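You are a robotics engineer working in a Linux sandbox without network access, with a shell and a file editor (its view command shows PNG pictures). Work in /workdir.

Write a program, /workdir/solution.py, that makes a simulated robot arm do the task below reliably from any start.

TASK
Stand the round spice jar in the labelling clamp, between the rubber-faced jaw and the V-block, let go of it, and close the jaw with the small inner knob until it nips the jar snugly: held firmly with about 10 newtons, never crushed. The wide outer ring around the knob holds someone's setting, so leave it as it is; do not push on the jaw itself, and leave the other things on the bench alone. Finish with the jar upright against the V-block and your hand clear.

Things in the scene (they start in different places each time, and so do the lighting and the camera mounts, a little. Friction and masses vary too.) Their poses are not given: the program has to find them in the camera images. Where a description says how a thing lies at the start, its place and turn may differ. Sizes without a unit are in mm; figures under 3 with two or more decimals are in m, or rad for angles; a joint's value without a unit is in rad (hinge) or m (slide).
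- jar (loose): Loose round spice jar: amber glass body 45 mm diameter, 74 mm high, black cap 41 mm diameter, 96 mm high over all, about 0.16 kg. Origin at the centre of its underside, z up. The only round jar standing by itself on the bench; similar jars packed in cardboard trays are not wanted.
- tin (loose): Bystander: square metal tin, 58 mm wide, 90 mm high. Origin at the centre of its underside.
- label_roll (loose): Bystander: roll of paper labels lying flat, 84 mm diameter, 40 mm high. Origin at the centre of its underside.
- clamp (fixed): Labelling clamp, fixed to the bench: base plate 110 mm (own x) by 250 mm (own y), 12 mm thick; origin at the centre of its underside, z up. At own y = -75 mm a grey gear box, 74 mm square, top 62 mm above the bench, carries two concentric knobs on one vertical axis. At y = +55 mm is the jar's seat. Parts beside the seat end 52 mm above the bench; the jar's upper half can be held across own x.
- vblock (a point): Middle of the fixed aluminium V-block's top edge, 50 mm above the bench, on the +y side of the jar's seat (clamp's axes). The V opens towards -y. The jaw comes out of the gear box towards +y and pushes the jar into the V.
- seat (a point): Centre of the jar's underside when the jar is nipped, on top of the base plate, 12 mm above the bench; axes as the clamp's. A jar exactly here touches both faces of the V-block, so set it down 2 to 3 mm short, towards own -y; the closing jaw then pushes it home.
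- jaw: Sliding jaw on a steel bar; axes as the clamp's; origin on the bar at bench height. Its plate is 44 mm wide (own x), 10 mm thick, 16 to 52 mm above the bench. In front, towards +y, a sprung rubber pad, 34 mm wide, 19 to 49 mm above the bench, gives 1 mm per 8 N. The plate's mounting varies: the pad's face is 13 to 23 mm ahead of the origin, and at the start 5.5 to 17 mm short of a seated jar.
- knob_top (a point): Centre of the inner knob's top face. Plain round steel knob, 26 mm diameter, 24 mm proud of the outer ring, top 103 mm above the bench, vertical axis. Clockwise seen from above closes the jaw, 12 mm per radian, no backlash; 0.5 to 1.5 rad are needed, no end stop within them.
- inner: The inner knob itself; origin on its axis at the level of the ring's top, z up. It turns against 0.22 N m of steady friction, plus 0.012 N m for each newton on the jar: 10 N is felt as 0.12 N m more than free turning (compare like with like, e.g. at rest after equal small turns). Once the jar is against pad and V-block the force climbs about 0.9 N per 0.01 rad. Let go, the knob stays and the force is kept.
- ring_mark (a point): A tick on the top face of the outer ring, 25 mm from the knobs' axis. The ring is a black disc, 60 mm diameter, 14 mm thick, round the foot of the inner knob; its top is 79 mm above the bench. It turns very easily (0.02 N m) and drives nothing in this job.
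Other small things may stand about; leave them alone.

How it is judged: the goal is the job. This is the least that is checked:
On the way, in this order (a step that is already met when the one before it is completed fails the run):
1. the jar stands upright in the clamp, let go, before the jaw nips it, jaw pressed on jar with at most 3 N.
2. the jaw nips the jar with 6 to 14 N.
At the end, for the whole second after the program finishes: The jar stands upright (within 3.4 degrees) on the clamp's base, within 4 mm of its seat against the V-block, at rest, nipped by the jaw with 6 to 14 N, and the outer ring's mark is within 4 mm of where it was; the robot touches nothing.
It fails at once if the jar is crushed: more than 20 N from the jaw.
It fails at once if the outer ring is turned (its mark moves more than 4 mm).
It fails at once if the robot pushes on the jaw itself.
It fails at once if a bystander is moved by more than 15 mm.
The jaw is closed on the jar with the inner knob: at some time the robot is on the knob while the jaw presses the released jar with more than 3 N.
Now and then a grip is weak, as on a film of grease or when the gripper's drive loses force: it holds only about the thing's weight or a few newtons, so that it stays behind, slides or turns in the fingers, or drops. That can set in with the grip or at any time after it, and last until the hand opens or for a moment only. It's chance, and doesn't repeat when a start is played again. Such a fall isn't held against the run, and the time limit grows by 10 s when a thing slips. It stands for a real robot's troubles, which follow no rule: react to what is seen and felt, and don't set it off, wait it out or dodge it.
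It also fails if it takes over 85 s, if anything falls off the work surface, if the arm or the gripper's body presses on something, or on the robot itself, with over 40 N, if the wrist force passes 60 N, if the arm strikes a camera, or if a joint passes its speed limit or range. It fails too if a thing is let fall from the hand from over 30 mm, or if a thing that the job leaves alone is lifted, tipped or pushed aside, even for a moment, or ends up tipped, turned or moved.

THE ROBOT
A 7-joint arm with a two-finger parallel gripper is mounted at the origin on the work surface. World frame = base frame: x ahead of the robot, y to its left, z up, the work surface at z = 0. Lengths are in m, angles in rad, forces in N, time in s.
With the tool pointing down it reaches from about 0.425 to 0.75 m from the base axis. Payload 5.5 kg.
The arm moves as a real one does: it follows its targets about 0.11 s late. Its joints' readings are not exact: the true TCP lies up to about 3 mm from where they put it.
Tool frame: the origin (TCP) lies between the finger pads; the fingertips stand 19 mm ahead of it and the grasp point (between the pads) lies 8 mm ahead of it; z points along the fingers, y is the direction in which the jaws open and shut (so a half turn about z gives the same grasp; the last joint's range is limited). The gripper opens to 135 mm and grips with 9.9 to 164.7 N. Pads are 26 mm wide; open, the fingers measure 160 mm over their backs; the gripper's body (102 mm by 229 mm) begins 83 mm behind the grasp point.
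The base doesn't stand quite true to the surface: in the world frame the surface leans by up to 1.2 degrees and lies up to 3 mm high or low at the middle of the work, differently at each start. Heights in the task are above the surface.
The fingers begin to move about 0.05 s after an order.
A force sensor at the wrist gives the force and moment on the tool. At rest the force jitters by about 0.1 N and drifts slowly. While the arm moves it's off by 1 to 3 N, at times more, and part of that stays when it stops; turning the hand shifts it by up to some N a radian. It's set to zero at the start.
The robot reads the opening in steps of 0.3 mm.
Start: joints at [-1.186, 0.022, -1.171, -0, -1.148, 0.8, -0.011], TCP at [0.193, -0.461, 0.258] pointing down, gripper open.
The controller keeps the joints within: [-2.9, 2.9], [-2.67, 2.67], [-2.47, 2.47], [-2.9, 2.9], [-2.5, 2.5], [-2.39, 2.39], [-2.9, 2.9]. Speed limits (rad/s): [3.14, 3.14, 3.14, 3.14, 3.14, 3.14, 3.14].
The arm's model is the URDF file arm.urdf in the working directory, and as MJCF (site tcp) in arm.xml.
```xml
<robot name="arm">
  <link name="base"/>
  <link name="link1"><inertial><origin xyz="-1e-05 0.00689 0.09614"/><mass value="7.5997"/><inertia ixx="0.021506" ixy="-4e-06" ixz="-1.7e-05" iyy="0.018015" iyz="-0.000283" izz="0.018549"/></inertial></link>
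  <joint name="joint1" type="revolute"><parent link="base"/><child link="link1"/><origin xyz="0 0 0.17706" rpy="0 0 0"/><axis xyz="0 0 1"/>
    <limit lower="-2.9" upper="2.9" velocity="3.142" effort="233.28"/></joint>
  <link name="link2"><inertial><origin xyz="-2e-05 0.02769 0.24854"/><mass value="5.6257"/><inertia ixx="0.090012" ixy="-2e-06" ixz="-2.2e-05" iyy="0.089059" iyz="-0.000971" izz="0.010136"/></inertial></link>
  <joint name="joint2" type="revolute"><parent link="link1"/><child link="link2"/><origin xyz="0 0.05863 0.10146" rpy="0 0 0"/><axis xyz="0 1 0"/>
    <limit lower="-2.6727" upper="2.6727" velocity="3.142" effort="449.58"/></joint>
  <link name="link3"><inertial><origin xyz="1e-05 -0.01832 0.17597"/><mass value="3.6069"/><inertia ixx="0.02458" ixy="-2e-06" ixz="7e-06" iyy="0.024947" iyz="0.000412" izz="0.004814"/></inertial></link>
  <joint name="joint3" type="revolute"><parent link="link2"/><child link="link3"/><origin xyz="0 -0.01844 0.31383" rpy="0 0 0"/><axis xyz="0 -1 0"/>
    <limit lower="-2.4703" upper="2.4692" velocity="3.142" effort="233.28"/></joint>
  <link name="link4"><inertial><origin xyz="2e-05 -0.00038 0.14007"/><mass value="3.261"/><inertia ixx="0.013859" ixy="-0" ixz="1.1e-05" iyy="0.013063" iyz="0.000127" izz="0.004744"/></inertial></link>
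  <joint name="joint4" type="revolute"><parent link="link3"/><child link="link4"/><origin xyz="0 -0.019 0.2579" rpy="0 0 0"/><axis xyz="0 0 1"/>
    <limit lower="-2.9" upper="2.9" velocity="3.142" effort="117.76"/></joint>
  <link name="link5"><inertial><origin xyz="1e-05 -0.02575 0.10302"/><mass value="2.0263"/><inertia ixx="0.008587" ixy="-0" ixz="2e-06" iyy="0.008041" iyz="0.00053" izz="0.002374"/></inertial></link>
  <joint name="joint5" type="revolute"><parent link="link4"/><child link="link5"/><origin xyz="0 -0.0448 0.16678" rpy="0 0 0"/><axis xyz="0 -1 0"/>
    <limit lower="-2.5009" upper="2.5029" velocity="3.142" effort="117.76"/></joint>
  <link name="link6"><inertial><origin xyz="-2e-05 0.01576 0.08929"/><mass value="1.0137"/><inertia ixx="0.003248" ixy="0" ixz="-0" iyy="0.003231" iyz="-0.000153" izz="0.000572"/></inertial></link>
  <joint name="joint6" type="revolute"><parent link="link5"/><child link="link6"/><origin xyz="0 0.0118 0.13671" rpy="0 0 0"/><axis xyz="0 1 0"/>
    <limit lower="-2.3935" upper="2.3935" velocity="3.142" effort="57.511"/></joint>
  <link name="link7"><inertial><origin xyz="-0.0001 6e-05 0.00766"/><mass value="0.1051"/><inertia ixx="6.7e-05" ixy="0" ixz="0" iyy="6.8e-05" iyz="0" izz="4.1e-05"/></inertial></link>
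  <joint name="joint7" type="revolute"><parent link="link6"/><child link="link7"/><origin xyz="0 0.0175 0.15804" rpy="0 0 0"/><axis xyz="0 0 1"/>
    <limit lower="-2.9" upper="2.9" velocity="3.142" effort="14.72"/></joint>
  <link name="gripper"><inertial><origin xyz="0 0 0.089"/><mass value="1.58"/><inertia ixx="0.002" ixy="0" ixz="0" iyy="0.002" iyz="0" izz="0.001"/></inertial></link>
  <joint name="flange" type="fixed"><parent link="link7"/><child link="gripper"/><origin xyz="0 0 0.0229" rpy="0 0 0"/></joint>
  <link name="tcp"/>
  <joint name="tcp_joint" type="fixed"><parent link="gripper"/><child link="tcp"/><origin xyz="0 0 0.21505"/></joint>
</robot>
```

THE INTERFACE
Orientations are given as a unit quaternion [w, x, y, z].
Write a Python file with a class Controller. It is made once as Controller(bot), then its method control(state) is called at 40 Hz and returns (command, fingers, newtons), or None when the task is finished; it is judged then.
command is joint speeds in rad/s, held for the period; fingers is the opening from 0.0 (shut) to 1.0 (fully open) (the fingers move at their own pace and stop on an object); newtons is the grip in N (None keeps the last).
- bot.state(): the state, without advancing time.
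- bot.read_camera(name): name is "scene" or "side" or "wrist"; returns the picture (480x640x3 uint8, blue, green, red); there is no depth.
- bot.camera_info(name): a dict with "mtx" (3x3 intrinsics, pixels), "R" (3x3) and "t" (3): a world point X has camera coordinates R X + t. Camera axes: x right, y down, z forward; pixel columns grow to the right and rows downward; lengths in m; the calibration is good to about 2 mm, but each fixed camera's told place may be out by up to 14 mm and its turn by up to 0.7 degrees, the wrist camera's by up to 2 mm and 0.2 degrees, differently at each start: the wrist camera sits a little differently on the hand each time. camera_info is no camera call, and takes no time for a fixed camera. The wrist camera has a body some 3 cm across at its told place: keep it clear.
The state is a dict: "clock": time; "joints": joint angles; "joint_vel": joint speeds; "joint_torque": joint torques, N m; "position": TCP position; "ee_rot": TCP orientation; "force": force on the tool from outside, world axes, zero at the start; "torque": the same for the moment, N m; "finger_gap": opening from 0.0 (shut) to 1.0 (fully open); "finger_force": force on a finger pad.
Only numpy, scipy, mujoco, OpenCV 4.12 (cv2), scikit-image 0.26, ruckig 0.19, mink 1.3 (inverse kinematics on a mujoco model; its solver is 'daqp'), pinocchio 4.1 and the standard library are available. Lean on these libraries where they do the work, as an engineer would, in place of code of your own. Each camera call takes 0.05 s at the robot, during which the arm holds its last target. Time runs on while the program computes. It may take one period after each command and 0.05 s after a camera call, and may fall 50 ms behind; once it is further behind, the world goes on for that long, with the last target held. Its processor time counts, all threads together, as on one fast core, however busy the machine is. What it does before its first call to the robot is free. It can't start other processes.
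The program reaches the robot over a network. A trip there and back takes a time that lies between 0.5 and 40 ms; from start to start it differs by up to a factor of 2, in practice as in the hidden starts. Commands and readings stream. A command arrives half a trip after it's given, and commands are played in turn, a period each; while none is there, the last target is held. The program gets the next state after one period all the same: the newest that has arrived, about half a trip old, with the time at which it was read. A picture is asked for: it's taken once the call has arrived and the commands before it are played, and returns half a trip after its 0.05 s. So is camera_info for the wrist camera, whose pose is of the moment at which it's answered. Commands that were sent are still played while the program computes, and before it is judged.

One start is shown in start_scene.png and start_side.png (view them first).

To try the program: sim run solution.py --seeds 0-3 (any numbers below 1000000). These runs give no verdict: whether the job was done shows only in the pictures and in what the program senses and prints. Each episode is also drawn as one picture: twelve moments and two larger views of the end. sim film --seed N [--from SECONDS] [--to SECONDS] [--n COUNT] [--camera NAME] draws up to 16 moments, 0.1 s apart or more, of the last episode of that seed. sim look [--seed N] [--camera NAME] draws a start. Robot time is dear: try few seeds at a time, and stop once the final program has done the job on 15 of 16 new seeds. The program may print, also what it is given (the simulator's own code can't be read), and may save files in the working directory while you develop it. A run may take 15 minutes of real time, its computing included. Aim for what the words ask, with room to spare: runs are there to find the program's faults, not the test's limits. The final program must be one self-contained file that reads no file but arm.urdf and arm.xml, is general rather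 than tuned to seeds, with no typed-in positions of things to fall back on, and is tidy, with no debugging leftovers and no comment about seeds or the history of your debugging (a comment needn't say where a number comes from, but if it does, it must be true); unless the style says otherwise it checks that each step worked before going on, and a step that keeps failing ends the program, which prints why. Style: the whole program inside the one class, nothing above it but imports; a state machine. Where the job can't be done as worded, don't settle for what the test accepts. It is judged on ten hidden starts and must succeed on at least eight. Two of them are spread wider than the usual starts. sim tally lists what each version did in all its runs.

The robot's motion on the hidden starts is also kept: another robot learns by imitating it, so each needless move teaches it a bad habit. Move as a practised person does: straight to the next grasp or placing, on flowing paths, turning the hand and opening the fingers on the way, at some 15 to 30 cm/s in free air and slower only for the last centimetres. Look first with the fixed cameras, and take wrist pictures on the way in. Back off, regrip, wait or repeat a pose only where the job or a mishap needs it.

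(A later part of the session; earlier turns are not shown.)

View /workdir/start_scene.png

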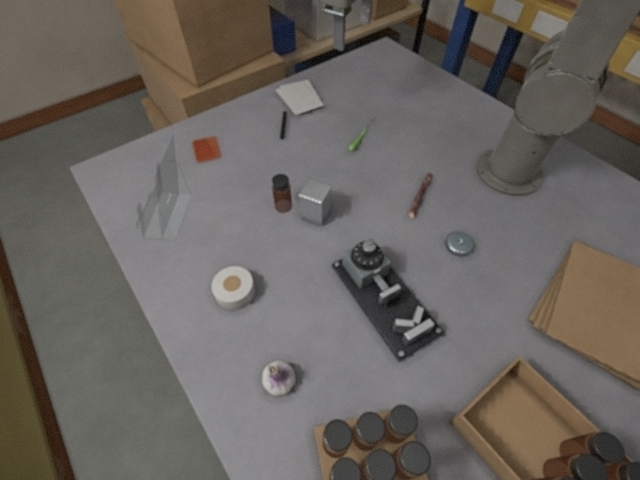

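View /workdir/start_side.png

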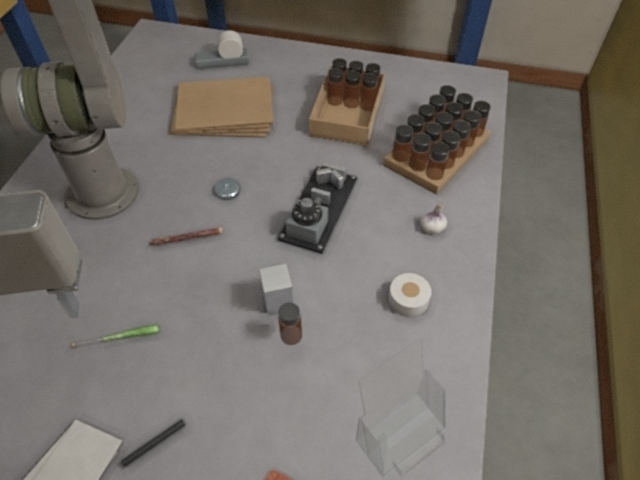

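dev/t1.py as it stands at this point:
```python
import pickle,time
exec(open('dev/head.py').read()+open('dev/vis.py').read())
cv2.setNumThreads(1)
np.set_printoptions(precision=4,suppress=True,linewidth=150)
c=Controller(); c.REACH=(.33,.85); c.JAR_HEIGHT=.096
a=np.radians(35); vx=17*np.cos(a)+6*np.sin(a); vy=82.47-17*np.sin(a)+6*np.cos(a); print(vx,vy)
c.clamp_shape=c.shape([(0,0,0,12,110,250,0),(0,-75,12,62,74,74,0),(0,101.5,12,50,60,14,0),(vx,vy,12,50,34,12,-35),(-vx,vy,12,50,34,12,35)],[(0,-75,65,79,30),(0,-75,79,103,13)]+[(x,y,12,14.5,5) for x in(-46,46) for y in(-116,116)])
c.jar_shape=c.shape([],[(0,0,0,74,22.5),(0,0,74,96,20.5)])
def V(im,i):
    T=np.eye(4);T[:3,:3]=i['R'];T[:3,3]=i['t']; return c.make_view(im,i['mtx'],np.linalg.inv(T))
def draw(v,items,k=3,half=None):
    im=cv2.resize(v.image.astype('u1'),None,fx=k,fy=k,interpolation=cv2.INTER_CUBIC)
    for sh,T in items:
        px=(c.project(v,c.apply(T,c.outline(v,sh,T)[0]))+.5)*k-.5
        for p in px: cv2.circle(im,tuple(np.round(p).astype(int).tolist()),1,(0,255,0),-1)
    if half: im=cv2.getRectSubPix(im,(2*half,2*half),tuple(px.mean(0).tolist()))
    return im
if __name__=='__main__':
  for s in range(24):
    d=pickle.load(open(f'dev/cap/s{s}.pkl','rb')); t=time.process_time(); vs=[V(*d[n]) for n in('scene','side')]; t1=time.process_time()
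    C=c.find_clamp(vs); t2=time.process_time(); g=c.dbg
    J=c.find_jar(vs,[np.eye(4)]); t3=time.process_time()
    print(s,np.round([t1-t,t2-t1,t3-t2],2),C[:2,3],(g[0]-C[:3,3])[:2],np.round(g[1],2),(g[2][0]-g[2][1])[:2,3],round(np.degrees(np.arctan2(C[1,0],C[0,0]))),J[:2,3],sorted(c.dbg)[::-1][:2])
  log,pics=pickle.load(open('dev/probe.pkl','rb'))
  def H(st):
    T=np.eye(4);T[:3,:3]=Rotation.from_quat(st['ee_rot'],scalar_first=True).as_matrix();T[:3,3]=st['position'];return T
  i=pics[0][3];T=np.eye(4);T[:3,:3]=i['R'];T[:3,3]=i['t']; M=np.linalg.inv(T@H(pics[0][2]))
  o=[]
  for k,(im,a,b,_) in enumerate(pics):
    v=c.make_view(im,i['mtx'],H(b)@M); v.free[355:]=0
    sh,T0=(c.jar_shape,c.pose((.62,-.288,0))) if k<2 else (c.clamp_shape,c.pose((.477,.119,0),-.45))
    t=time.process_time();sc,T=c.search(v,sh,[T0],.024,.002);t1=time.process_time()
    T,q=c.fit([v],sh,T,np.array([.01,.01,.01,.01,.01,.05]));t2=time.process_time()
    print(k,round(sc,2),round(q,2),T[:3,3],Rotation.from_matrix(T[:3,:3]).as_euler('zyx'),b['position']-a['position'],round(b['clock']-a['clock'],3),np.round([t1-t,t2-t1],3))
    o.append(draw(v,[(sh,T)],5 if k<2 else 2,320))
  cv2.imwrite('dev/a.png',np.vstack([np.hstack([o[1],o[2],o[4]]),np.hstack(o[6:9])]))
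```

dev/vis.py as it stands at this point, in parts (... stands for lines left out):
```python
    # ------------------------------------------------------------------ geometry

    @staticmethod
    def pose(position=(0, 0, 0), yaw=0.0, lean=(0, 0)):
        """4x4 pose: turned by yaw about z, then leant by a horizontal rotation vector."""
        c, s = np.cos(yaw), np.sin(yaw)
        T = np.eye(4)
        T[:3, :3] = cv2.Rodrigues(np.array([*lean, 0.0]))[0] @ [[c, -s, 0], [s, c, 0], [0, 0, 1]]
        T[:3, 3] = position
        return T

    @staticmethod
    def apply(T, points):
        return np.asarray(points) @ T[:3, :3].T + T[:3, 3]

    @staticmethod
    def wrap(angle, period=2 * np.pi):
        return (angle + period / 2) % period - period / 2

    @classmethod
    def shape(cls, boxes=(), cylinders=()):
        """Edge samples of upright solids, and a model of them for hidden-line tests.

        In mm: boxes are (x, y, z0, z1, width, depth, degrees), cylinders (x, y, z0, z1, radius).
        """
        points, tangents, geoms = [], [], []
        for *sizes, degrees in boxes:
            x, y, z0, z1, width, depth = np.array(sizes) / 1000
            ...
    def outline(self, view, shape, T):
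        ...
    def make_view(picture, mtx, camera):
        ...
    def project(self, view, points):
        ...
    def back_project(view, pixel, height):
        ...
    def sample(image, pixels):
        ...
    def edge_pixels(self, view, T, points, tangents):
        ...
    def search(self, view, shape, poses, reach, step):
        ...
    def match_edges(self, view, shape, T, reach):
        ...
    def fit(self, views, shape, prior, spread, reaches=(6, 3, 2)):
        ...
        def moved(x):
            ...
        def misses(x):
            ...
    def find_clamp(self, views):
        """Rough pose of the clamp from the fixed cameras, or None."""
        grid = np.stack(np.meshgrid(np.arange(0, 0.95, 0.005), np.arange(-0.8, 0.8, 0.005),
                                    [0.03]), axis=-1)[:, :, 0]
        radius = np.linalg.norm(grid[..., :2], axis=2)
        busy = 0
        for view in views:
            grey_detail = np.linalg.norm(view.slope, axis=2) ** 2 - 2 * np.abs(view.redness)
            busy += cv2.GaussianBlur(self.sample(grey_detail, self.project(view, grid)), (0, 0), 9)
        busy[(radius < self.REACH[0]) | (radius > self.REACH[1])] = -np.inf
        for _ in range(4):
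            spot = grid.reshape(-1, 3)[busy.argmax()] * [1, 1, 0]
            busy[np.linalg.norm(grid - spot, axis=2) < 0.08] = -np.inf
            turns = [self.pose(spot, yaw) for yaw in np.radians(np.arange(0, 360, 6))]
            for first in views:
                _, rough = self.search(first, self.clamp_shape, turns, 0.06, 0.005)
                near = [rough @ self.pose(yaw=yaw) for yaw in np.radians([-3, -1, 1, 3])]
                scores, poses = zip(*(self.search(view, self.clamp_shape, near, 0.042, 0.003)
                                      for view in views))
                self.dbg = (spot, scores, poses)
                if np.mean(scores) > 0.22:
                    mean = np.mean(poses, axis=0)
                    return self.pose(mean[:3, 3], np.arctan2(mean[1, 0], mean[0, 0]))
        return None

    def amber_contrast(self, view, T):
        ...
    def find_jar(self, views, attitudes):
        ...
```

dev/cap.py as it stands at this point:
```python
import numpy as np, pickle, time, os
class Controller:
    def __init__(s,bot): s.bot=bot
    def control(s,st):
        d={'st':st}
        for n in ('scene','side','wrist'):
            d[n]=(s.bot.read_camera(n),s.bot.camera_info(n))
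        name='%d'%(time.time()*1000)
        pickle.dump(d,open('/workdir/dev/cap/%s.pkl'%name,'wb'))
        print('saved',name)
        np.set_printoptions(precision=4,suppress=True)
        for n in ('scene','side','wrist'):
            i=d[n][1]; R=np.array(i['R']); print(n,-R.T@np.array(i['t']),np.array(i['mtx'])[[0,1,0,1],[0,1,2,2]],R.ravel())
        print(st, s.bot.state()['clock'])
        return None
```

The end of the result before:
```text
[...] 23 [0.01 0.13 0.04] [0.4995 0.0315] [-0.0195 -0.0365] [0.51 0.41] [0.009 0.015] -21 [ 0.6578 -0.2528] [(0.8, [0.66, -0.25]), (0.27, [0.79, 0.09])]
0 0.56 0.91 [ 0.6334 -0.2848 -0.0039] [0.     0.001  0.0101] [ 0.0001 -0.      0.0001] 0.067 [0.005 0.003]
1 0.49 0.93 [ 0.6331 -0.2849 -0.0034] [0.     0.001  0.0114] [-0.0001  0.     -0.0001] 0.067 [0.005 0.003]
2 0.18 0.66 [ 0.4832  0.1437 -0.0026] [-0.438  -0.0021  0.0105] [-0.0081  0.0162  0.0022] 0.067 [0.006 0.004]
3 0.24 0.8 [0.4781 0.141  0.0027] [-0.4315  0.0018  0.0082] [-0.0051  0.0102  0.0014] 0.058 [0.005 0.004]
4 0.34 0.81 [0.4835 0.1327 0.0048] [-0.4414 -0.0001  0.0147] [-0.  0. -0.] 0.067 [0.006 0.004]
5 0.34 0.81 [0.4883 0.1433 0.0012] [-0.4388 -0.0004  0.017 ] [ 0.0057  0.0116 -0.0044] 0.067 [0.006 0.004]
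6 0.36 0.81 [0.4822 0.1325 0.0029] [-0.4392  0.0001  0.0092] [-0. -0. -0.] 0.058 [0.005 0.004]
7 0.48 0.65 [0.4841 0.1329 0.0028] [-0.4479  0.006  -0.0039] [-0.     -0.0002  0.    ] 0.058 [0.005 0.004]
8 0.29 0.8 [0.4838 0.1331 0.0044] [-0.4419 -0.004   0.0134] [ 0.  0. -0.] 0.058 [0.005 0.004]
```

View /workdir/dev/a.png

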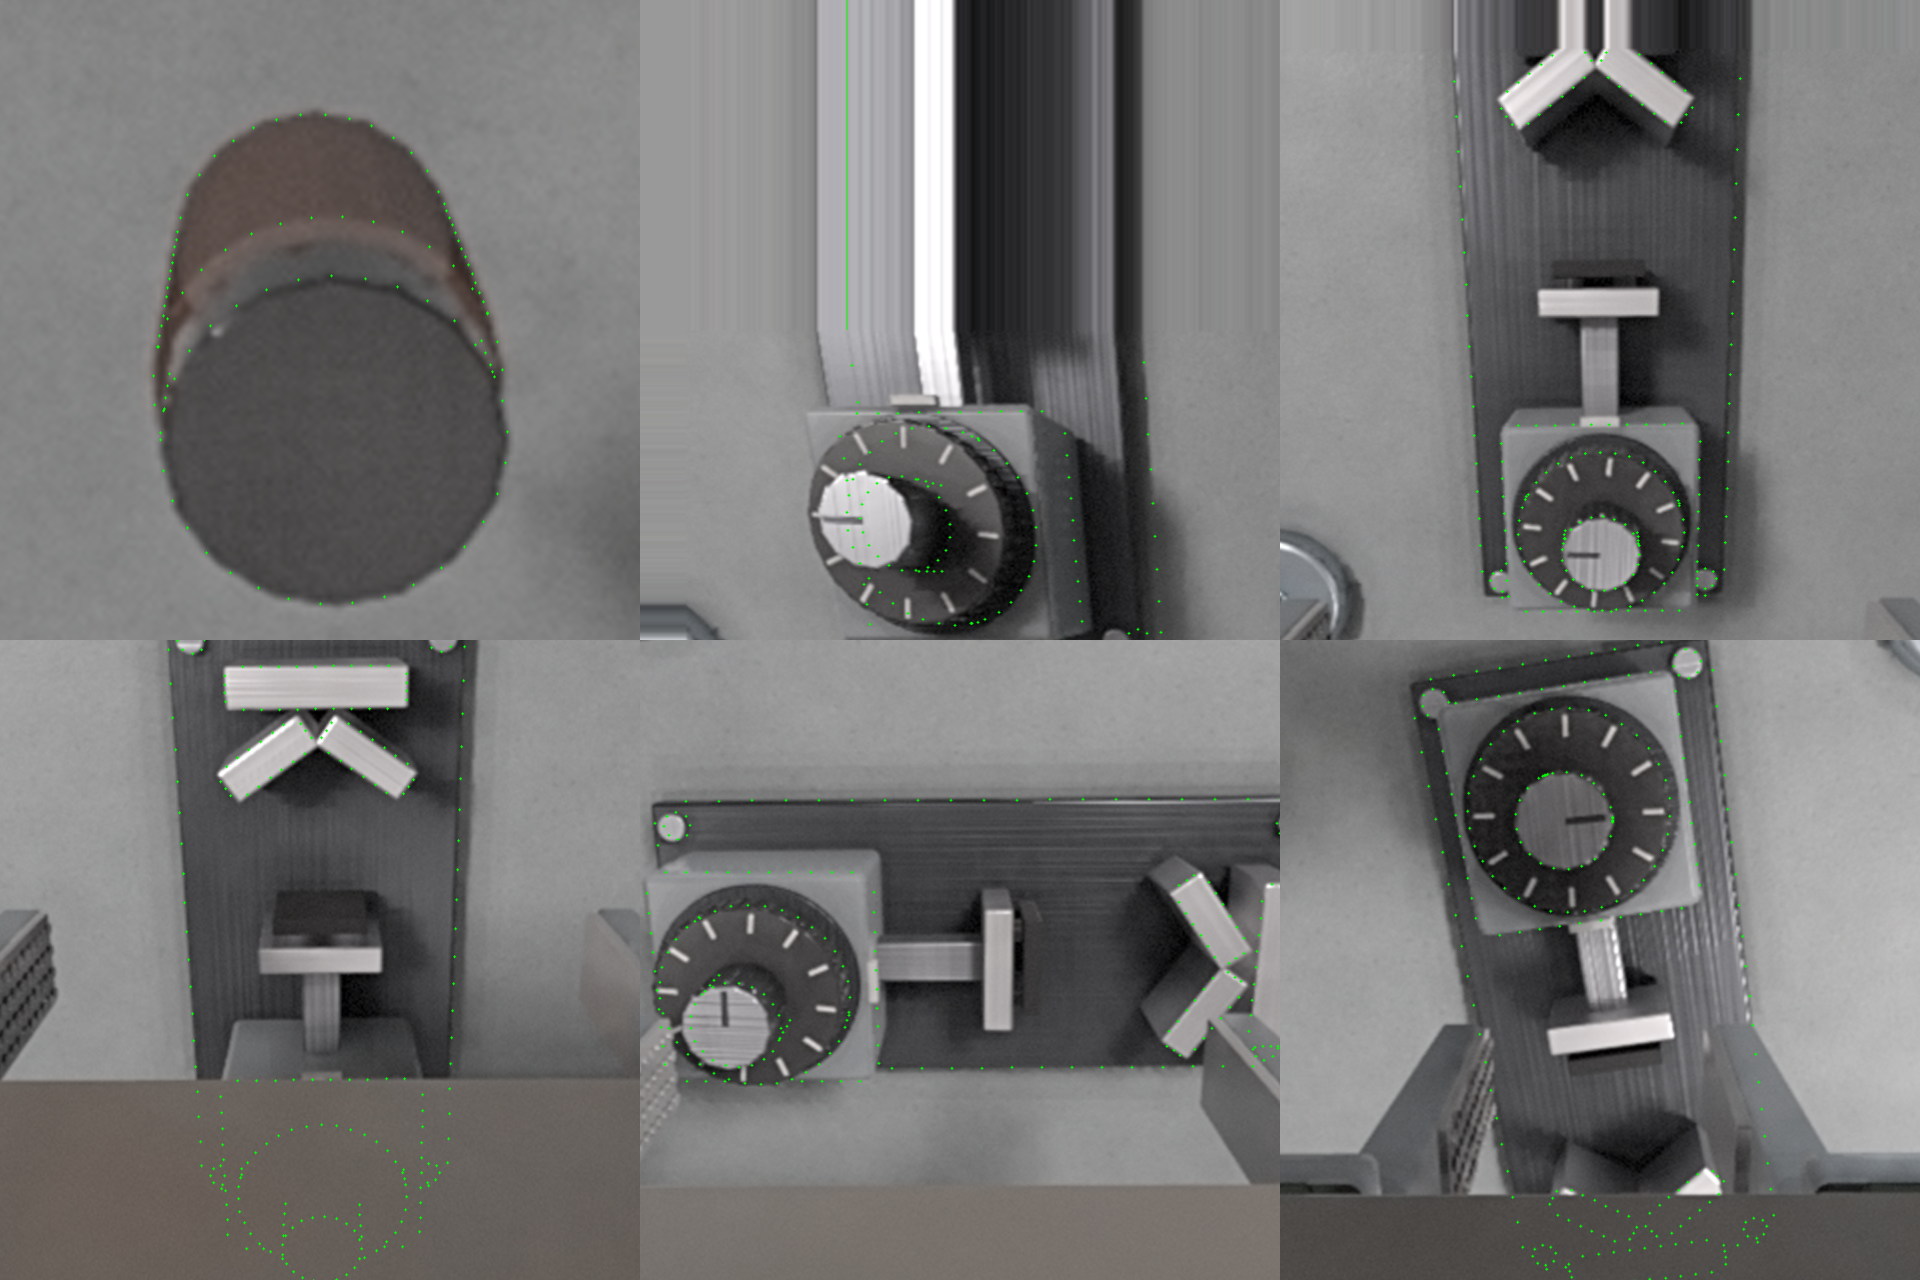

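```bash
cd /workdir; python3 -c "import matplotlib; print(matplotlib.__version__)"; python3 - <<'E'
import pickle,numpy as np
np.set_printoptions(precision=3,suppress=True,linewidth=170)
log,_=pickle.load(open('dev/probe.pkl','rb'))
for st,q in log[::9]: print('%.2f'%st['clock'],st['force'],st['torque'],'%.3f %.2f'%(st['joint_torque'][6],st['joint_vel'][6]),'%.3f'%(q-st['joints'])[6],'%.3f'%st['finger_gap'])
print(np.array([l[0]['finger_gap'] for l in log[-78:-30]]))
E
```

```text
0.00 [0. 0. 0.] [-0.003 -0.002 -0.005] 0.006 0.00 0.000 1.001
0.23 [ 0.102  0.078 -0.157] [ 0.006 -0.006  0.014] 1.278 0.04 0.015 1.001
0.45 [-0.384 -0.481  0.562] [-0.064  0.066 -0.006] 1.241 0.30 0.051 1.001
0.68 [-2.42   0.223  0.107] [-0.026  0.067  0.006] 1.421 0.65 0.099 1.001
0.90 [-1.298 -1.127 -0.116] [-0.033  0.045 -0.007] 1.540 0.97 0.140 1.001
1.12 [-0.457  0.935 -0.087] [ 0.013  0.046 -0.01 ] 1.553 1.17 0.162 1.001
1.35 [-0.679  1.378 -2.385] [0.015 0.007 0.019] 1.478 1.20 0.160 1.001
1.57 [-0.171  0.475 -0.266] [ 0.023 -0.038  0.017] 1.329 1.07 0.138 1.001
1.80 [-0.001  0.567 -0.703] [ 0.022 -0.071  0.001] 1.175 0.83 0.103 1.001
2.02 [ 2.045  0.336 -0.951] [ 0.039 -0.104 -0.007] 1.011 0.53 0.063 1.001
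2.25 [ 1.276 -0.162  0.515] [ 0.02  -0.091  0.009] 0.898 0.25 0.026 1.001
2.48 [ 0.639 -0.178 -0.508] [-0.    -0.07  -0.012] 0.871 0.05 0.003 1.001
2.70 [ 0.799 -0.29  -0.346] [-0.017 -0.036  0.002] 0.914 0.00 0.000 1.001
2.99 [ 0.714 -0.502 -0.316] [-0.008 -0.055 -0.004] 0.926 -0.00 0.000 1.001
3.22 [-0.064 -0.96   2.349] [0.015 0.029 0.007] 0.919 -0.00 0.000 1.001
3.44 [ 0.644 -0.632  0.231] [-0.038 -0.066  0.004] 0.906 -0.00 0.000 1.001
3.67 [ 0.367 -0.448 -1.376] [ 0.003 -0.032 -0.003] 0.911 0.00 0.000 1.001
3.89 [ 0.71  -0.467 -0.215] [-0.009 -0.041 -0.002] 0.912 -0.00 0.000 1.001
4.18 [ 0.461 -0.29  -0.253] [ 0.007 -0.019  0.005] 0.906 -0.00 0.000 1.001
4.41 [ 0.495 -0.205 -0.161] [-0.046 -0.059  0.001] 0.866 0.02 0.004 1.001
4.63 [ 1.246 -0.668 -0.474] [-0.059 -0.043 -0.011] 1.001 0.08 0.013 1.001
4.86 [ 1.423 -1.895 -0.575] [-0.072 -0.064 -0.005] 1.042 0.16 0.024 1.001
5.08 [ 0.819 -0.96  -1.683] [-0.05  -0.066  0.011] 1.097 0.26 0.038 1.001
5.31 [ 1.525 -2.088 -1.698] [-0.04  -0.063  0.001] 1.134 0.35 0.050 1.001
5.53 [ 1.008 -0.772  0.817] [ 0.005 -0.041  0.006] 1.147 0.42 0.059 1.001
5.83 [ 1.978 -2.538  0.018] [-0.129 -0.115  0.004] 1.133 0.39 0.055 1.001
6.05 [0.457 0.086 0.288] [ 0.052 -0.001  0.007] 1.049 0.38 0.049 1.001
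6.33 [-0.375 -0.727  0.733] [ 0.037 -0.009 -0.019] 1.002 0.25 0.029 1.001
6.56 [-0.778 -0.954 -0.379] [ 0.045 -0.006  0.001] 0.903 0.11 0.011 1.001
6.78 [ 0.2   -0.069 -0.208] [ 0.028 -0.022  0.018] 0.899 0.01 0.001 1.001
7.01 [ 0.402 -0.276 -0.157] [-0.012 -0.019 -0.009] 0.922 0.00 -0.000 1.001
7.30 [ 0.427 -0.058 -0.32 ] [ 0.021 -0.017  0.002] 0.904 -0.00 0.002 1.001
7.53 [ 0.324 -0.878  1.105] [-0.11   0.014  0.006] 1.129 0.16 0.030 1.001
7.82 [ 0.942 -0.241 -0.883] [-0.05  -0.05  -0.002] 0.960 0.13 0.033 1.001
8.04 [ 0.689  0.491 -0.805] [ 0.057 -0.076  0.015] 0.958 0.27 0.030 1.001
8.27 [ 1.045  0.558 -0.464] [ 0.087 -0.061 -0.011] 0.853 0.07 0.005 1.001
8.49 [ 0.624 -0.552  0.132] [-0.009 -0.022  0.005] 0.916 0.00 -0.000 1.001
8.78 [ 0.716 -0.388 -0.011] [-0.004 -0.046 -0.003] 0.891 0.00 -0.001 1.001
9.01 [ 0.471 -0.611  0.498] [-0.003 -0.019 -0.003] -1.297 -0.30 -0.062 1.001
9.23 [ 0.562  0.397 -0.577] [ 0.039 -0.066 -0.019] -1.973 -1.11 -0.182 1.001
9.46 [ 0.038 -0.718  0.724] [ 0.018 -0.003 -0.018] -2.112 -1.85 -0.267 1.001
9.68 [ 0.767 -0.258  0.326] [ 0.014  0.001 -0.012] -1.787 -2.00 -0.265 1.001
9.91 [-1.071  0.916 -0.828] [-0.011  0.02   0.015] -1.201 -1.48 -0.176 1.001
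10.13 [-0.097  0.361 -1.258] [-0.013  0.034  0.02 ] -0.716 -0.59 -0.056 1.001
10.36 [-0.836 -0.502  0.035] [-0.004  0.054 -0.007] -0.861 -0.04 -0.004 1.001
10.58 [-0.903  0.094 -0.017] [ 0.01   0.058 -0.008] -0.911 -0.00 -0.001 1.001
10.88 [-0.923  0.08   0.234] [ 0.011  0.071 -0.029] -1.065 -0.04 -0.018 0.918
11.10 [-1.009 -0.94  -0.531] [-0.003  0.062 -0.007] -1.650 -0.61 -0.109 0.592
11.32 [-2.489 -0.823 -0.253] [-0.015  0.059 -0.013] -1.936 -1.37 -0.204 0.404
11.55 [-1.663 -0.54  -0.444] [-0.022  0.071 -0.008] -1.826 -1.75 -0.238 0.400
11.78 [-1.433 -1.572  0.535] [-0.028  0.064  0.004] -1.406 -1.55 -0.191 0.400
12.00 [-1.037 -1.912 -0.762] [-0.07   0.058  0.   ] -0.901 -0.86 -0.090 0.400
12.22 [-1.464 -1.026  0.057] [-0.055  0.05  -0.015] -0.728 -0.15 -0.010 0.400
12.45 [-1.704 -1.009  0.115] [-0.063  0.063 -0.021] -0.917 -0.00 -0.000 0.400
[1.001 1.001 1.001 1.001 1.001 0.994 0.976 0.95  0.918 0.885 0.849 0.813 0.778 0.74  0.704 0.666 0.628 0.592 0.554 0.516 0.48  0.447 0.429 0.416 0.409 0.407 0.404 0.402
 0.402 0.4   0.4   0.4   0.4   0.4   0.4   0.4   0.4   0.4   0.4   0.4   0.4   0.4   0.4   0.4   0.4   0.4   0.4   0.4  ]
Traceback (most recent call last):
  File "<string>", line 1, in <module>
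    import matplotlib; print(matplotlib.__version__)
    ^^^^^^^^^^^^^^^^^
ModuleNotFoundError: No module named 'matplotlib'
```

```bash
cd /workdir; cat > dev/core.py <<'E'
    """Stands the spice jar in the clamp and nips it by feel with the inner knob.

    A state machine: each state is a generator that yields once per control period and returns
    the next state's name. Things are located by fitting their known edges to the pictures.
    The hand frame is the tool frame turned over: z up, x towards the wrist camera.
    """

    PERIOD = 0.025
    TIME_LIMIT = 82.0
    MAX_TRIES = 4
    REACH = (0.30, 0.85)            # distances from the base at which things are looked for
    FULL_OPENING = 0.135
    FINGERTIP = 0.019               # below the TCP
    PICTURE_AGE = 0.055             # when a camera call returns
    FLIP = np.diag([1.0, -1.0, -1.0, 1.0])

    JAR_WIDTH = 0.045
    JAR_HEIGHT = 0.096
    JAR_HOLD = 0.065                # TCP above the jar's underside
    JAR_GRIP = 30.0
    CARRY_HEIGHT = 0.125            # jar's underside above the bench: clears knob and tin

    SEAT = np.array([0.0, 0.055, 0.012])        # in the clamp's frame
    KNOB_TOP = np.array([0.0, -0.075, 0.103])
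    KNOB_WIDTH = 0.026
    KNOB_DEPTH = 0.017              # fingertips below the knob's top, 7 mm above the ring
    KNOB_GRIP = 60.0
    JAW_PER_RAD = 0.012
    FREE_TORQUE = 0.22
    TORQUE_PER_NEWTON = 0.012
    NEWTONS_PER_RAD = 90.0
    NIP = 10.0

    def __init__(self, bot):
        cv2.setNumThreads(1)
        self.bot = bot
        self.jar_shape = self.shape(cylinders=[(0, 0, 0, 74, 22.4), (0, 0, 74, 96, 20.4)])
        self.clamp_shape = self.shape(
            boxes=[(0, 0, 0, 12, 110, 250, 0), (0, -75, 12, 62, 74, 74, 0),
                   (0, 101.5, 12, 50, 60, 14, 0),
                   (17.4, 77.6, 12, 50, 34, 12, -35), (-17.4, 77.6, 12, 50, 34, 12, 35)],
            cylinders=[(0, -75, 65, 79, 30), (0, -75, 79, 103, 13)]
            + [(x, y, 12, 14.5, 4.5) for x in (-46, 46) for y in (-116, 116)])
        self.jaw_shape = self.shape(boxes=[(0, -15, 16, 52, 44, 10, 0)])  # origin: the pad's face

        model = mujoco.MjModel.from_xml_path("arm.xml")
        self.arm = mink.Configuration(model)
        self.tcp_task = mink.FrameTask("tcp", "site", position_cost=1.0, orientation_cost=0.5)
        self.posture_task = mink.PostureTask(model, cost=0.002 * np.array([0, 1, 1, 2, 1, 1, 0]))
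        self.limits = [mink.ConfigurationLimit(model, min_distance_from_limits=0.05),
                       mink.VelocityLimit(model, {f"joint{i}": 2.4 for i in range(1, 8)})]

        self.now = bot.state()
        self.trace = deque([self.now], maxlen=40)
        self.arm.update(self.now["joints"])
        self.posture_task.set_target(self.now["joints"])
        hand = self.hand_pose(self.now)
        self.wrist_mtx, camera = self.calibration("wrist")
        self.mount = np.linalg.inv(hand) @ camera

        # The hand's path is planned in x, y, z, yaw and two lean angles.
        self.planner = ruckig.Ruckig(6, self.PERIOD)
        self.plan, self.plan_step = ruckig.InputParameter(6), ruckig.OutputParameter(6)
        together, alone = ruckig.Synchronization.Time, ruckig.Synchronization.No
        self.plan.per_dof_synchronization = [together, together, alone, alone, together, together]
        self.plan.max_acceleration = [0.7, 0.7, 0.7, 4.0, 2.0, 2.0]
        self.plan.max_jerk = [5.0, 5.0, 5.0, 30.0, 15.0, 15.0]
        self.goal = np.array([*hand[:3, 3], self.heading(hand), 0.0, 0.0])
        self.plan.current_position = self.goal
        self.aim()
        self.opening, self.grip = self.FULL_OPENING, self.JAR_GRIP

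        self.jar = self.clamp = None    # poses in the world
        self.held = None                # the jar's pose in the hand
        self.jaw_gap = None             # from the pad to a seated jar
        self.turned = 0.0               # how far the knob has been turned
        self.free_torque = None
        self.tries = {}
        self.states = {"survey": self.survey, "pick": self.pick, "carry": self.carry,
                       "place": self.place, "take_knob": self.take_knob, "tighten": self.tighten,
                       "withdraw": self.withdraw, "regain_jar": self.regain_jar,
                       "give_up": self.give_up}
        self.running = self.survey()

    def control(self, state):
        self.observe(state)
        if state["clock"] > self.TIME_LIMIT:
            print("Stopped: out of time.")
            return None
        while True:
            try:
                next(self.running)
                return self.drive(), self.opening / self.FULL_OPENING, self.grip
            except StopIteration as finished:
                if finished.value == "end":
                    return None
                self.note('state', finished.value)  #DBG
                self.running = self.states[finished.value]()

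    def retry(self, state, trouble):
        """The state that deals with a trouble, unless that trouble keeps coming back."""
        self.tries[trouble] = self.tries.get(trouble, 0) + 1
        if self.tries[trouble] >= self.MAX_TRIES:
            print(f"Giving up: {trouble}, {self.MAX_TRIES} times.")
            return "give_up"
        print(f"{self.now['clock']:.1f} s: {trouble}; trying again.")
        return state

E
cat > dev/states.py <<'E'
    # ------------------------------------------------------------------ states

    def survey(self):
        """Find the jar and the clamp roughly with the fixed cameras."""
        views = self.fixed_views()
        self.clamp = self.find_clamp(views)
        self.jar = self.find_jar(views, [np.eye(4)])
        yield
        if self.clamp is None or self.jar is None:
            return self.retry("survey", "the fixed cameras do not show both jar and clamp")
        return "pick"

    def pick(self):
        """Swoop down on the jar, correcting by wrist pictures on the way, and grip it."""
        yaw = self.heading(self.clamp) + np.pi / 2
        self.opening, self.grip = self.JAR_WIDTH + 0.025, self.JAR_GRIP
        above = (0, 0, self.JAR_HEIGHT + self.FINGERTIP + 0.02)
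        self.aim(self.apply(self.jar, above), yaw, (0, 0))
        yield from self.until_within(0.03)
        far = self.wrist_view()
        _, rough = self.search(far, self.jar_shape, [self.jar], 0.04, 0.002)
        jar, agree = self.fit([far], self.jar_shape, rough, [0.004, 0.004, 0.005, 0.003, 0.003, 0])
        self.note('jar1', self.jar, jar, agree, self.amber_contrast(far, jar), view=far, items=[('jar', jar)])  #DBG
        if agree < 0.5:
            return self.retry("regain_jar", "the wrist camera does not show the jar")
        self.aim(self.apply(jar, above))
        yield from self.until_within(0.006, axes=2)
        self.aim(self.apply(jar, (0, 0, self.JAR_HOLD)), speed=0.15)
        yield from self.until_within(0.035)
        near = self.wrist_view()
        self.jar, agree = self.fit([near], self.jar_shape, jar,
                                   [0.003, 0.003, 0.003, 0.003, 0.003, 0])
        self.note('jar2', self.jar, agree, view=near, items=[('jar', self.jar)])  #DBG
        self.aim(self.apply(self.jar, (0, 0, self.JAR_HOLD)), speed=0.1)
        if not (yield from self.until_within(0.0003, guard=12)):
            return self.retry("regain_jar", "the hand met something on its way to the jar")
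        if not (yield from self.close_on(self.JAR_WIDTH)):
            return self.retry("regain_jar", "the fingers did not close on the jar")
        self.held = self.pose((0, 0, -self.JAR_HOLD))
        return "carry"

    def carry(self):
        """Lift the jar over the knob to just above its seat, watching that it comes along."""
        top = self.CARRY_HEIGHT + self.JAR_HOLD
        self.aim((*self.goal[:2], top))
        while self.remaining()[2] > 0.045 and self.gripping(self.JAR_WIDTH):
            yield
        if not self.see_held_jar(self.wrist_view()):
            return self.retry("regain_jar", "the jar slipped as it was lifted")
        self.aim((*self.over_seat(0)[:2], top), self.heading(self.clamp) + np.pi / 2)
        for distance in (0.085, 0.001):
            while np.linalg.norm(self.remaining()[:3]) > distance and self.gripping(self.JAR_WIDTH):
                yield
            view = self.wrist_view()
            if not self.see_held_jar(view):
                return self.retry("regain_jar", "the jar slipped as it was carried")
            seen = self.see_clamp(view)
            if seen and self.jaw_gap is None:
                self.jaw_gap = self.see_jaw_gap(view)
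            self.aim(self.over_seat(0.052), self.heading(self.clamp) + np.pi / 2,
                     self.lean(self.clamp))
        if not seen:
            return self.retry("carry", "the wrist camera does not show the clamp")
        return "place"

    def place(self):
        """Lower the jar between jaw and V-block until the base plate is felt, and let go."""
        yield from self.until_within(0.001, axes=2)
        self.aim(self.over_seat(0.002), speed=0.07)
        if (yield from self.until_within(0.001, guard=6)):
            self.aim(self.over_seat(-0.006), speed=0.007)
            yield from self.until_within(0.0001, guard=3.5)
        height = self.now["position"][2] - self.over_seat(0)[2]
        self.halt()
        self.note('touch', height, self.felt('force', 2))  #DBG
        if not self.gripping(self.JAR_WIDTH) or abs(height) > 0.005:
            return self.retry("regain_jar", "the jar did not come down on its seat")
        yield from self.release(self.JAR_WIDTH + 0.02)
        self.held = None
        return "take_knob"

    def take_knob(self):
        """Hop over to the knob, winding the wrist back on the way, and grip it."""
        self.aim((*self.goal[:2], self.over_knob(0.035)[2]))
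        yield from self.until_within(0.045)
        self.aim(self.over_knob(0.035), climb=0.2)
        yield from self.until_within(0.085, axes=2)
        turn = self.turn_to_contact() + self.NIP / self.NEWTONS_PER_RAD
        wind_back = max(0.0, self.arm.q[6] + turn + 0.35 - 2.85)
        self.aim(yaw=self.goal[3] + wind_back)
        yield from self.until_within(0.0005)
        seen = self.see_clamp(self.wrist_view())
        if not seen:
            return self.retry("take_knob", "the wrist camera does not show the knob")
        self.opening, self.grip = self.KNOB_WIDTH + 0.016, 15.0
        self.aim(self.over_knob(0), speed=0.08)
        if not (yield from self.until_within(0.0001, guard=8)):
            return self.retry("take_knob", "the hand met something on its way to the knob")
        return "tighten"

    def tighten(self):
        """Turn the knob until its torque has risen by the nip's share over free turning."""
        yield from self.wait(0.2)
        force_zero, torque_zero = self.felt("force", 5), self.felt("torque", 8)
        if not (yield from self.close_on(self.KNOB_WIDTH)):
            yield from self.release(self.KNOB_WIDTH + 0.016)
            return self.retry("take_knob", "the fingers did not close on the knob")
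        self.grip = self.KNOB_GRIP
        contact = self.turn_to_contact()
        start = self.heading(self.hand_pose(self.now))
        end = self.goal[3] - contact - 0.2
        log = []
        while True:
            force = self.felt("force", 3) - force_zero
            angle = self.wrap(start - self.heading(self.hand_pose(self.now)))
            log.append((angle, (self.now["torque"] - torque_zero) @ self.clamp[:3, 2]))
            self.knob_log.append((self.now['clock'], *log[-1], *force, *(self.goal[:3] - self.over_knob(0)) * 1000, self.now['finger_force'], contact))  #DBG
            angles, torques = np.transpose(log)
            free = (angles > 0.1) & (angles < angle - 0.12)
            if free.sum() > 5 and torques[-4:].mean() - np.median(torques[free]) > 0.1:
                break
            if abs(self.remaining()[3]) < 1e-4 and len(log) > 5:
                break
            self.aim(self.goal[:3] + 0.00012 * force * self.PERIOD, end,
                     spin=0.5 if angle < contact - 0.2 else 0.1)
            yield
        self.aim(yaw=self.plan.current_position[3] - 0.003)
        for _ in range(20):
            self.knob_log.append((self.now['clock'], self.wrap(start - self.heading(self.hand_pose(self.now))), (self.now["torque"] - torque_zero)[2], *force, 0, 0, 0, self.now['finger_force'], contact))  #DBG
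            yield
        return "withdraw"

    def withdraw(self):
        """Let go of the knob and lift the hand clear."""
        yield from self.release(self.KNOB_WIDTH + 0.02)
        self.aim(self.over_knob(0.08), speed=0.2)
        yield from self.until_within(0.0001)
        yield from self.wait(0.1)
        view = self.wrist_view()
        self.see_clamp(view)
        self.see_jaw_gap(view)
        return "end"

    def regain_jar(self):
        self.halt()
        yield from self.wait(1)
        self.note('lost', view=self.wrist_view(), items=[])  #DBG
        return "end"

    def give_up(self):
        yield
        return "end"

E
cat > dev/motion.py <<'E'
    # ------------------------------------------------------------------ places

    def over_seat(self, height):
        """TCP position that holds the jar at a height over the spot just short of its seat."""
        underside = self.apply(self.clamp, self.SEAT + (0, -0.0028, height))
        return underside - self.clamp[:3, :3] @ self.apply(self.pose(yaw=np.pi / 2),
                                                           self.held[:3, 3])

    def over_knob(self, height):
        """TCP position at a height over the grip on the knob."""
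        return self.apply(self.clamp,
                          self.KNOB_TOP + (0, 0, self.FINGERTIP - self.KNOB_DEPTH + height))

    def turn_to_contact(self):
        return self.jaw_gap / self.JAW_PER_RAD

    # ------------------------------------------------------------------ motion and touch

    def observe(self, state):
        self.now = state
        if state["clock"] > self.trace[-1]["clock"]:
            self.trace.append(state)

    def felt(self, key, count):
        """Mean of the latest readings."""
        return np.mean([state[key] for state in list(self.trace)[-count:]], axis=0)

    def hand_pose(self, state):
        T = self.pose(state["position"])
        T[:3, :3] = Rotation.from_quat(state["ee_rot"], scalar_first=True).as_matrix()
        return T @ self.FLIP

    def remaining(self):
        return self.goal - self.plan.current_position

    def aim(self, position=None, yaw=None, lean=None, speed=0.28, climb=None, spin=None):
        """Give the hand a new goal; the motion under way blends into it."""
        if position is not None:
            self.goal[:3] = position
        if yaw is not None:
            self.goal[3] = yaw
        if lean is not None:
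            self.goal[4:] = lean
        left = np.abs(self.remaining())
        duration = max(np.linalg.norm(left[:3]) / speed, 0.01)
        rates = np.maximum(left[:3] / duration, 0.25 * speed)
        self.plan.target_position = self.goal
        self.plan.max_velocity = [*rates[:2], climb or rates[2],
                                  spin or np.clip(left[3] / duration, 0.1, 1.6), 0.7, 0.7]

    def halt(self):
        """Stop where the hand really is, taking back the lead that its target has."""
        self.aim(self.now["position"], speed=0.1)

    def drive(self):
        """Joint speeds for the next step of the planned path."""
        self.planner.update(self.plan, self.plan_step)
        self.plan_step.pass_to_input(self.plan)
        x = self.plan.current_position
        self.tcp_task.set_target(mink.SE3.from_matrix(self.pose(x[:3], x[3], x[4:]) @ self.FLIP))
        speeds = mink.solve_ik(self.arm, [self.tcp_task, self.posture_task], self.PERIOD, "daqp",
                               damping=1e-4, limits=self.limits)
        self.arm.integrate_inplace(speeds, self.PERIOD)
        return speeds

    def wait(self, seconds):
        for _ in range(round(seconds / self.PERIOD)):
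            yield

    def until_within(self, distance, axes=3, guard=np.inf):
        """Go on until the goal is near; halts and returns False if pushed up by guard newtons."""
        unloaded = self.felt("force", 20)[2]
        while np.linalg.norm(self.remaining()[:axes]) > distance:
            if self.felt("force", 2)[2] - unloaded > guard:
                self.halt()
                return False
            yield
        return True

    def gap(self):
        return self.now["finger_gap"] * self.FULL_OPENING

    def gripping(self, width):
        return abs(self.gap() - width) < 0.003

    def close_on(self, width):
        """Close the fingers; returns whether they came to rest on something of that width."""
        self.opening = width - 0.012
        steady = 0
        for _ in self.wait(1.0):
            yield
            steady = steady + 1 if self.gripping(width) else 0
            if steady >= 6:
                return True
        return False

    def release(self, opening):
        enough = (self.gap() + opening) / 2
        self.opening = opening
        for _ in self.wait(1.0):
            yield
            if self.gap() > enough - 0.001:
                break

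    # ------------------------------------------------------------------ looking

    def calibration(self, name):
        """A camera's intrinsics and its pose in the world."""
        info = self.bot.camera_info(name)
        T = self.pose(info["t"])
        T[:3, :3] = info["R"]
        return info["mtx"], np.linalg.inv(T)

    def fixed_views(self):
        return [self.make_view(self.bot.read_camera(name), *self.calibration(name))
                for name in ("scene", "side")]

    def wrist_view(self):
        """A wrist picture, posed as the hand was when it was taken, with the hand masked out."""
        before = self.now
        picture = self.bot.read_camera("wrist")
        self.observe(self.bot.state())
        share = 1 - self.PICTURE_AGE / max(self.now["clock"] - before["clock"], 0.04)
        first, last = (mink.SE3.from_matrix(self.hand_pose(s)) for s in (before, self.now))
        hand = first.plus(share * last.minus(first)).as_matrix()
        view = self.make_view(picture, self.wrist_mtx, hand @ self.mount)
        view.hand = hand
        view.free[352:] = 0
        inner = self.gap() / 2 - 0.003
        finger = [(inner, -0.021), (inner + 0.018, -0.021), (inner, 0.07), (inner + 0.025, 0.07)]
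        carriage = [(y, z) for y in (inner + 0.01, inner + 0.09) for z in (0.058, 0.08)]
        for side in (-1, 1):
            for section in (finger, carriage):
                self.mask(view, hand, [(x, side * y, z) for y, z in section for x in (-0.016, 0.016)])
        return view

    def mask(self, view, T, corners):
        """Ignore the part of a picture that a convex body covers."""
        pixels = np.int32(self.project(view, self.apply(T, corners)))
        cv2.fillConvexPoly(view.free, cv2.convexHull(pixels), 0)

    def mask_jar(self, view, T):
        self.mask(view, T, self.jar_shape.points * [1.12, 1.12, 1])

    def see_held_jar(self, view):
        """Measure how the jar sits in the hand; False if it is not where it was gripped."""
        if not self.gripping(self.JAR_WIDTH):
            return False
        jar, agree = self.fit([view], self.jar_shape, view.hand @ self.held,
                              [0.002, 0.002, 0.002, 0.002, 0.01, 0], (8, 4, 2))
        self.note('held', np.linalg.inv(view.hand) @ jar, agree, view=view, items=[('jar', jar)])  #DBG
        if agree < 0.5:
            return False
        self.held = np.linalg.inv(view.hand) @ jar
        self.mask_jar(view, jar)
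        return True

    def see_clamp(self, view):
        """Correct the clamp's pose by a wrist picture; False if the picture does not bear it out."""
        turns = [self.clamp @ self.pose(yaw=yaw) for yaw in (-0.03, 0, 0.03)]
        _, rough = self.search(view, self.clamp_shape, turns, 0.03, 0.002)
        clamp, agree = self.fit([view], self.clamp_shape, rough,
                                [0.004, 0.004, 0.005, 0.007, 0.007, 0.03], (6, 4, 2, 2))
        self.note('clamp', clamp, agree, self.apply(clamp, self.SEAT), self.apply(clamp, self.KNOB_TOP), view=view, items=[('clamp', clamp)])  #DBG
        if agree > 0.5:
            self.clamp = clamp
        return agree > 0.5

    def see_jaw_gap(self, view):
        """How far the unloaded pad's face is from a seated jar, or None if the jaw is not seen."""
        closed = self.clamp @ self.pose((0, self.SEAT[1] - self.JAR_WIDTH / 2, 0))
        places = [closed @ self.pose((0, -gap, 0)) for gap in np.arange(-0.003, 0.022, 0.001)]
        _, rough = self.search(view, self.jaw_shape, places, 0, 1)
        jaw, agree = self.fit([view], self.jaw_shape, rough, [0.0005, 0.002, 0, 0, 0, 0], (3, 2))
        self.note('jaw', -(np.linalg.inv(closed) @ jaw)[1, 3], agree, view=view, items=[('jaw', jaw)])  #DBG
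        return -(np.linalg.inv(closed) @ jaw)[1, 3] if agree > 0.6 else None

E
python3 - <<'E'
s=open('dev/vis.py').read()
s=s.replace('''    @staticmethod
    def wrap(''','''    @staticmethod
    def heading(T):
        return np.arctan2(T[1, 0] - T[0, 1], T[0, 0] + T[1, 1])

    @staticmethod
    def lean(T):
        """The horizontal rotation vector that takes the vertical to a pose's z axis."""
        angle = np.arccos(np.clip(T[2, 2], -1, 1))
        return np.array([-T[1, 2], T[0, 2]]) / np.sinc(angle / np.pi)

    @staticmethod
    def wrap(''')
s=s.replace("np.arctan2(mean[1, 0], mean[0, 0])","self.heading(mean)")
s='\n'.join(l+'  #DBG' if 'self.dbg' in l else l for l in s.split('\n'))
open('dev/vis.py','w').write(s)
E
cat > dev/tail.py <<'E'

import pickle, time
class Controller(Controller):
    def __init__(s, bot):
        s.notes=[]; s.knob_log=[]; s.full=[]
        super().__init__(bot)
    def note(s, name, *a, view=None, items=None):
        def f(x):
            if isinstance(x,np.ndarray) and x.shape==(4,4): return '<%s y%.3f l%s>'%((x[:3,3]*1000).round(1),s.heading(x),s.lean(x).round(3))
            if isinstance(x,(np.ndarray,float)): return str(np.round(x,4))
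            return str(x)
        np.set_printoptions(suppress=True)
        print('%.2f'%s.now['clock'],name,*map(f,a))
        if view is not None: s.notes.append((name,s.now['clock'],view.image.astype('u1'),view.free.copy(),view.projection,view.eye,getattr(view,'hand',None),items))
    def control(s, st):
        try: r=super().control(st)
        except Exception:
            import traceback; print(traceback.format_exc()); r=None
        s.full.append((st,np.array(s.plan.current_position),s.opening))
        if r is None:
            n=time.time_ns(); pickle.dump((s.notes,s.knob_log,s.full),open('/workdir/dev/cap/%d.pkl'%n,'wb')); print('saved',n)
        return r
E
cat > dev/build.sh <<'E'
cd /workdir; cat dev/head.py dev/core.py dev/states.py dev/motion.py dev/vis.py > dev/all.py
grep -v '#DBG' dev/all.py > solution.py; cat dev/all.py dev/tail.py $EXTRA > dev/dbg.py
E
cat > dev/go.sh <<'E'
cd /workdir; sh dev/build.sh; sim run dev/dbg.py --seeds $1 > dev/o.txt
python3 -c "
import re,os
for b in re.split(r'(?m)^(?=seed \d+:)',open('dev/o.txt').read()):
    m=re.match(r'seed (\d+):.*?saved (\d+)',b,re.S)
    if m: os.rename('dev/cap/%s.pkl'%m[2],'dev/cap/r%s.pkl'%m[1])"
cat dev/o.txt
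E
sh dev/go.sh 0-2
```

```text
seed 0: ran (17.77 s, 0.25 s of it while the program computed)
  peaks (forces smoothed over 0.04 s; joint_speed as a share of its limit): {'wrist_N': 44.78, 'joint_speed': 0.51}
  printed:
    0.39 state pick
    2.35 jar1 <[ 622.5 -288.3    0. ] y0.000 l[-0.  0.]> <[ 632.9 -285.2   -0.9] y0.000 l[ 0.004 -0.   ]> 0.8911 0.00665438
    3.07 jar2 <[ 633.  -285.2   -3. ] y0.000 l[0.007 0.002]> 0.9519
    3.89 state carry
    4.55 held <[  0.3   0.2 -64.3] y0.000 l[ 0.    -0.012]> 0.8947
    6.34 held <[  0.3   0.2 -64.4] y0.000 l[ 0.001 -0.014]> 0.8684
    6.34 clamp <[482.  135.5  -0.7] y-0.445 l[ 0.004 -0.002]> 0.7362 [0.5056 0.1851 0.0116] [0.4494 0.0674 0.102 ]
    6.34 jaw 0.0145 0.85
    7.08 held <[  0.4   0.2 -64.6] y0.000 l[ 0.001 -0.015]> 0.8974
    7.08 clamp <[482.4 132.3   3.7] y-0.438 l[ 0.009 -0.   ]> 0.7549 [0.5057 0.182  0.0162] [0.4506 0.0635 0.1061]
    7.08 state place
    9.05 touch -0.0012 [ 0.0343 -0.368   2.2593]
    9.20 state take_knob
    11.12 clamp <[483.8 132.6   4.5] y-0.441 l[0.014 0.005]> 0.574 [0.5073 0.1821 0.0171] [0.4523 0.0633 0.1066]
    11.77 state tighten
    15.39 state withdraw
    16.48 clamp <[483.3 133.1   4.8] y-0.438 l[ 0.021 -0.001]> 0.767 [0.5066 0.1826 0.0179] [0.4514 0.063  0.1063]
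    16.48 jaw -0.0013 1.0
    saved 1799215539570259280
seed 1: ran (19.32 s, 0.29 s of it while the program computed)
  peaks (forces smoothed over 0.04 s; joint_speed as a share of its limit): {'wrist_N': 16.1, 'joint_speed': 0.17}
  printed:
    0.39 state pick
    2.38 jar1 <[ 634.5 -290.6    0. ] y0.000 l[-0.  0.]> <[ 629.1 -291.6   -2.3] y0.000 l[-0.001  0.003]> 0.9263 0.026275067
    2.98 jar2 <[ 627.6 -291.7   -2.9] y-0.000 l[-0.001  0.007]> 0.8558
    3.80 state carry
    4.47 held <[  0.9   2.2 -64. ] y0.000 l[ 0.001 -0.005]> 0.8974
    5.83 held <[  1.2   2.2 -63. ] y0.000 l[ 0.001 -0.008]> 0.9231
    5.83 clamp <[661.2  34.9   2.1] y0.404 l[ 0.    -0.003]> 0.6335 [0.6396 0.0854 0.0141] [ 0.6904 -0.0341  0.1052]
    5.83 jaw 0.0135 0.95
    6.56 held <[  1.5   2.3 -62.2] y0.000 l[ 0.001 -0.007]> 0.8974
    6.56 clamp <[659.5  36.   -1.3] y0.396 l[-0.001  0.003]> 0.835 [0.6383 0.0868 0.0107] [ 0.6887 -0.033   0.1017]
    6.56 state place
    8.38 touch -0.0004 [-0.3921 -0.5158  3.9404]
    8.53 state take_knob
    9.82 clamp <[660.2  37.2  -1.5] y0.401 l[0.005 0.011]> 0.7362 [0.6389 0.0878 0.0109] [ 0.6906 -0.0324  0.1008]
    10.49 state tighten
    16.87 state withdraw
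    17.98 clamp <[660.5  39.4  -1.2] y0.400 l[0.009 0.013]> 0.6856 [0.6392 0.0899 0.0115] [ 0.691  -0.0306  0.1008]
    17.98 jaw -0.0021 1.0
    saved 1799215540803447708
seed 2: ran (6.86 s, 0.23 s of it while the program computed)
  peaks (forces smoothed over 0.04 s; joint_speed as a share of its limit): {'wrist_N': 2.99, 'joint_speed': 0.31}
  printed:
    0.37 state pick
    2.23 jar1 <[ 585.6 -264.4    0. ] y0.000 l[-0.  0.]> <[ 578.1 -280.9   -6.4] y0.000 l[ 0.002 -0.   ]> 0.8447 -0.0027569835
    3.13 jar2 <[ 577.2 -280.8   -6.3] y-0.000 l[ 0.004 -0.002]> 0.9231
    3.91 state carry
    4.5 s: the jar slipped as it was lifted; trying again.
    4.50 state regain_jar
    5.56 lost
    saved 1799215538542018418
seed 0 drawn, picture: /workdir/pics/film_28_0.png
seed 1 drawn, picture: /workdir/pics/film_28_1.png
seed 2 drawn, picture: /workdir/pics/film_28_2.png
3 run
```

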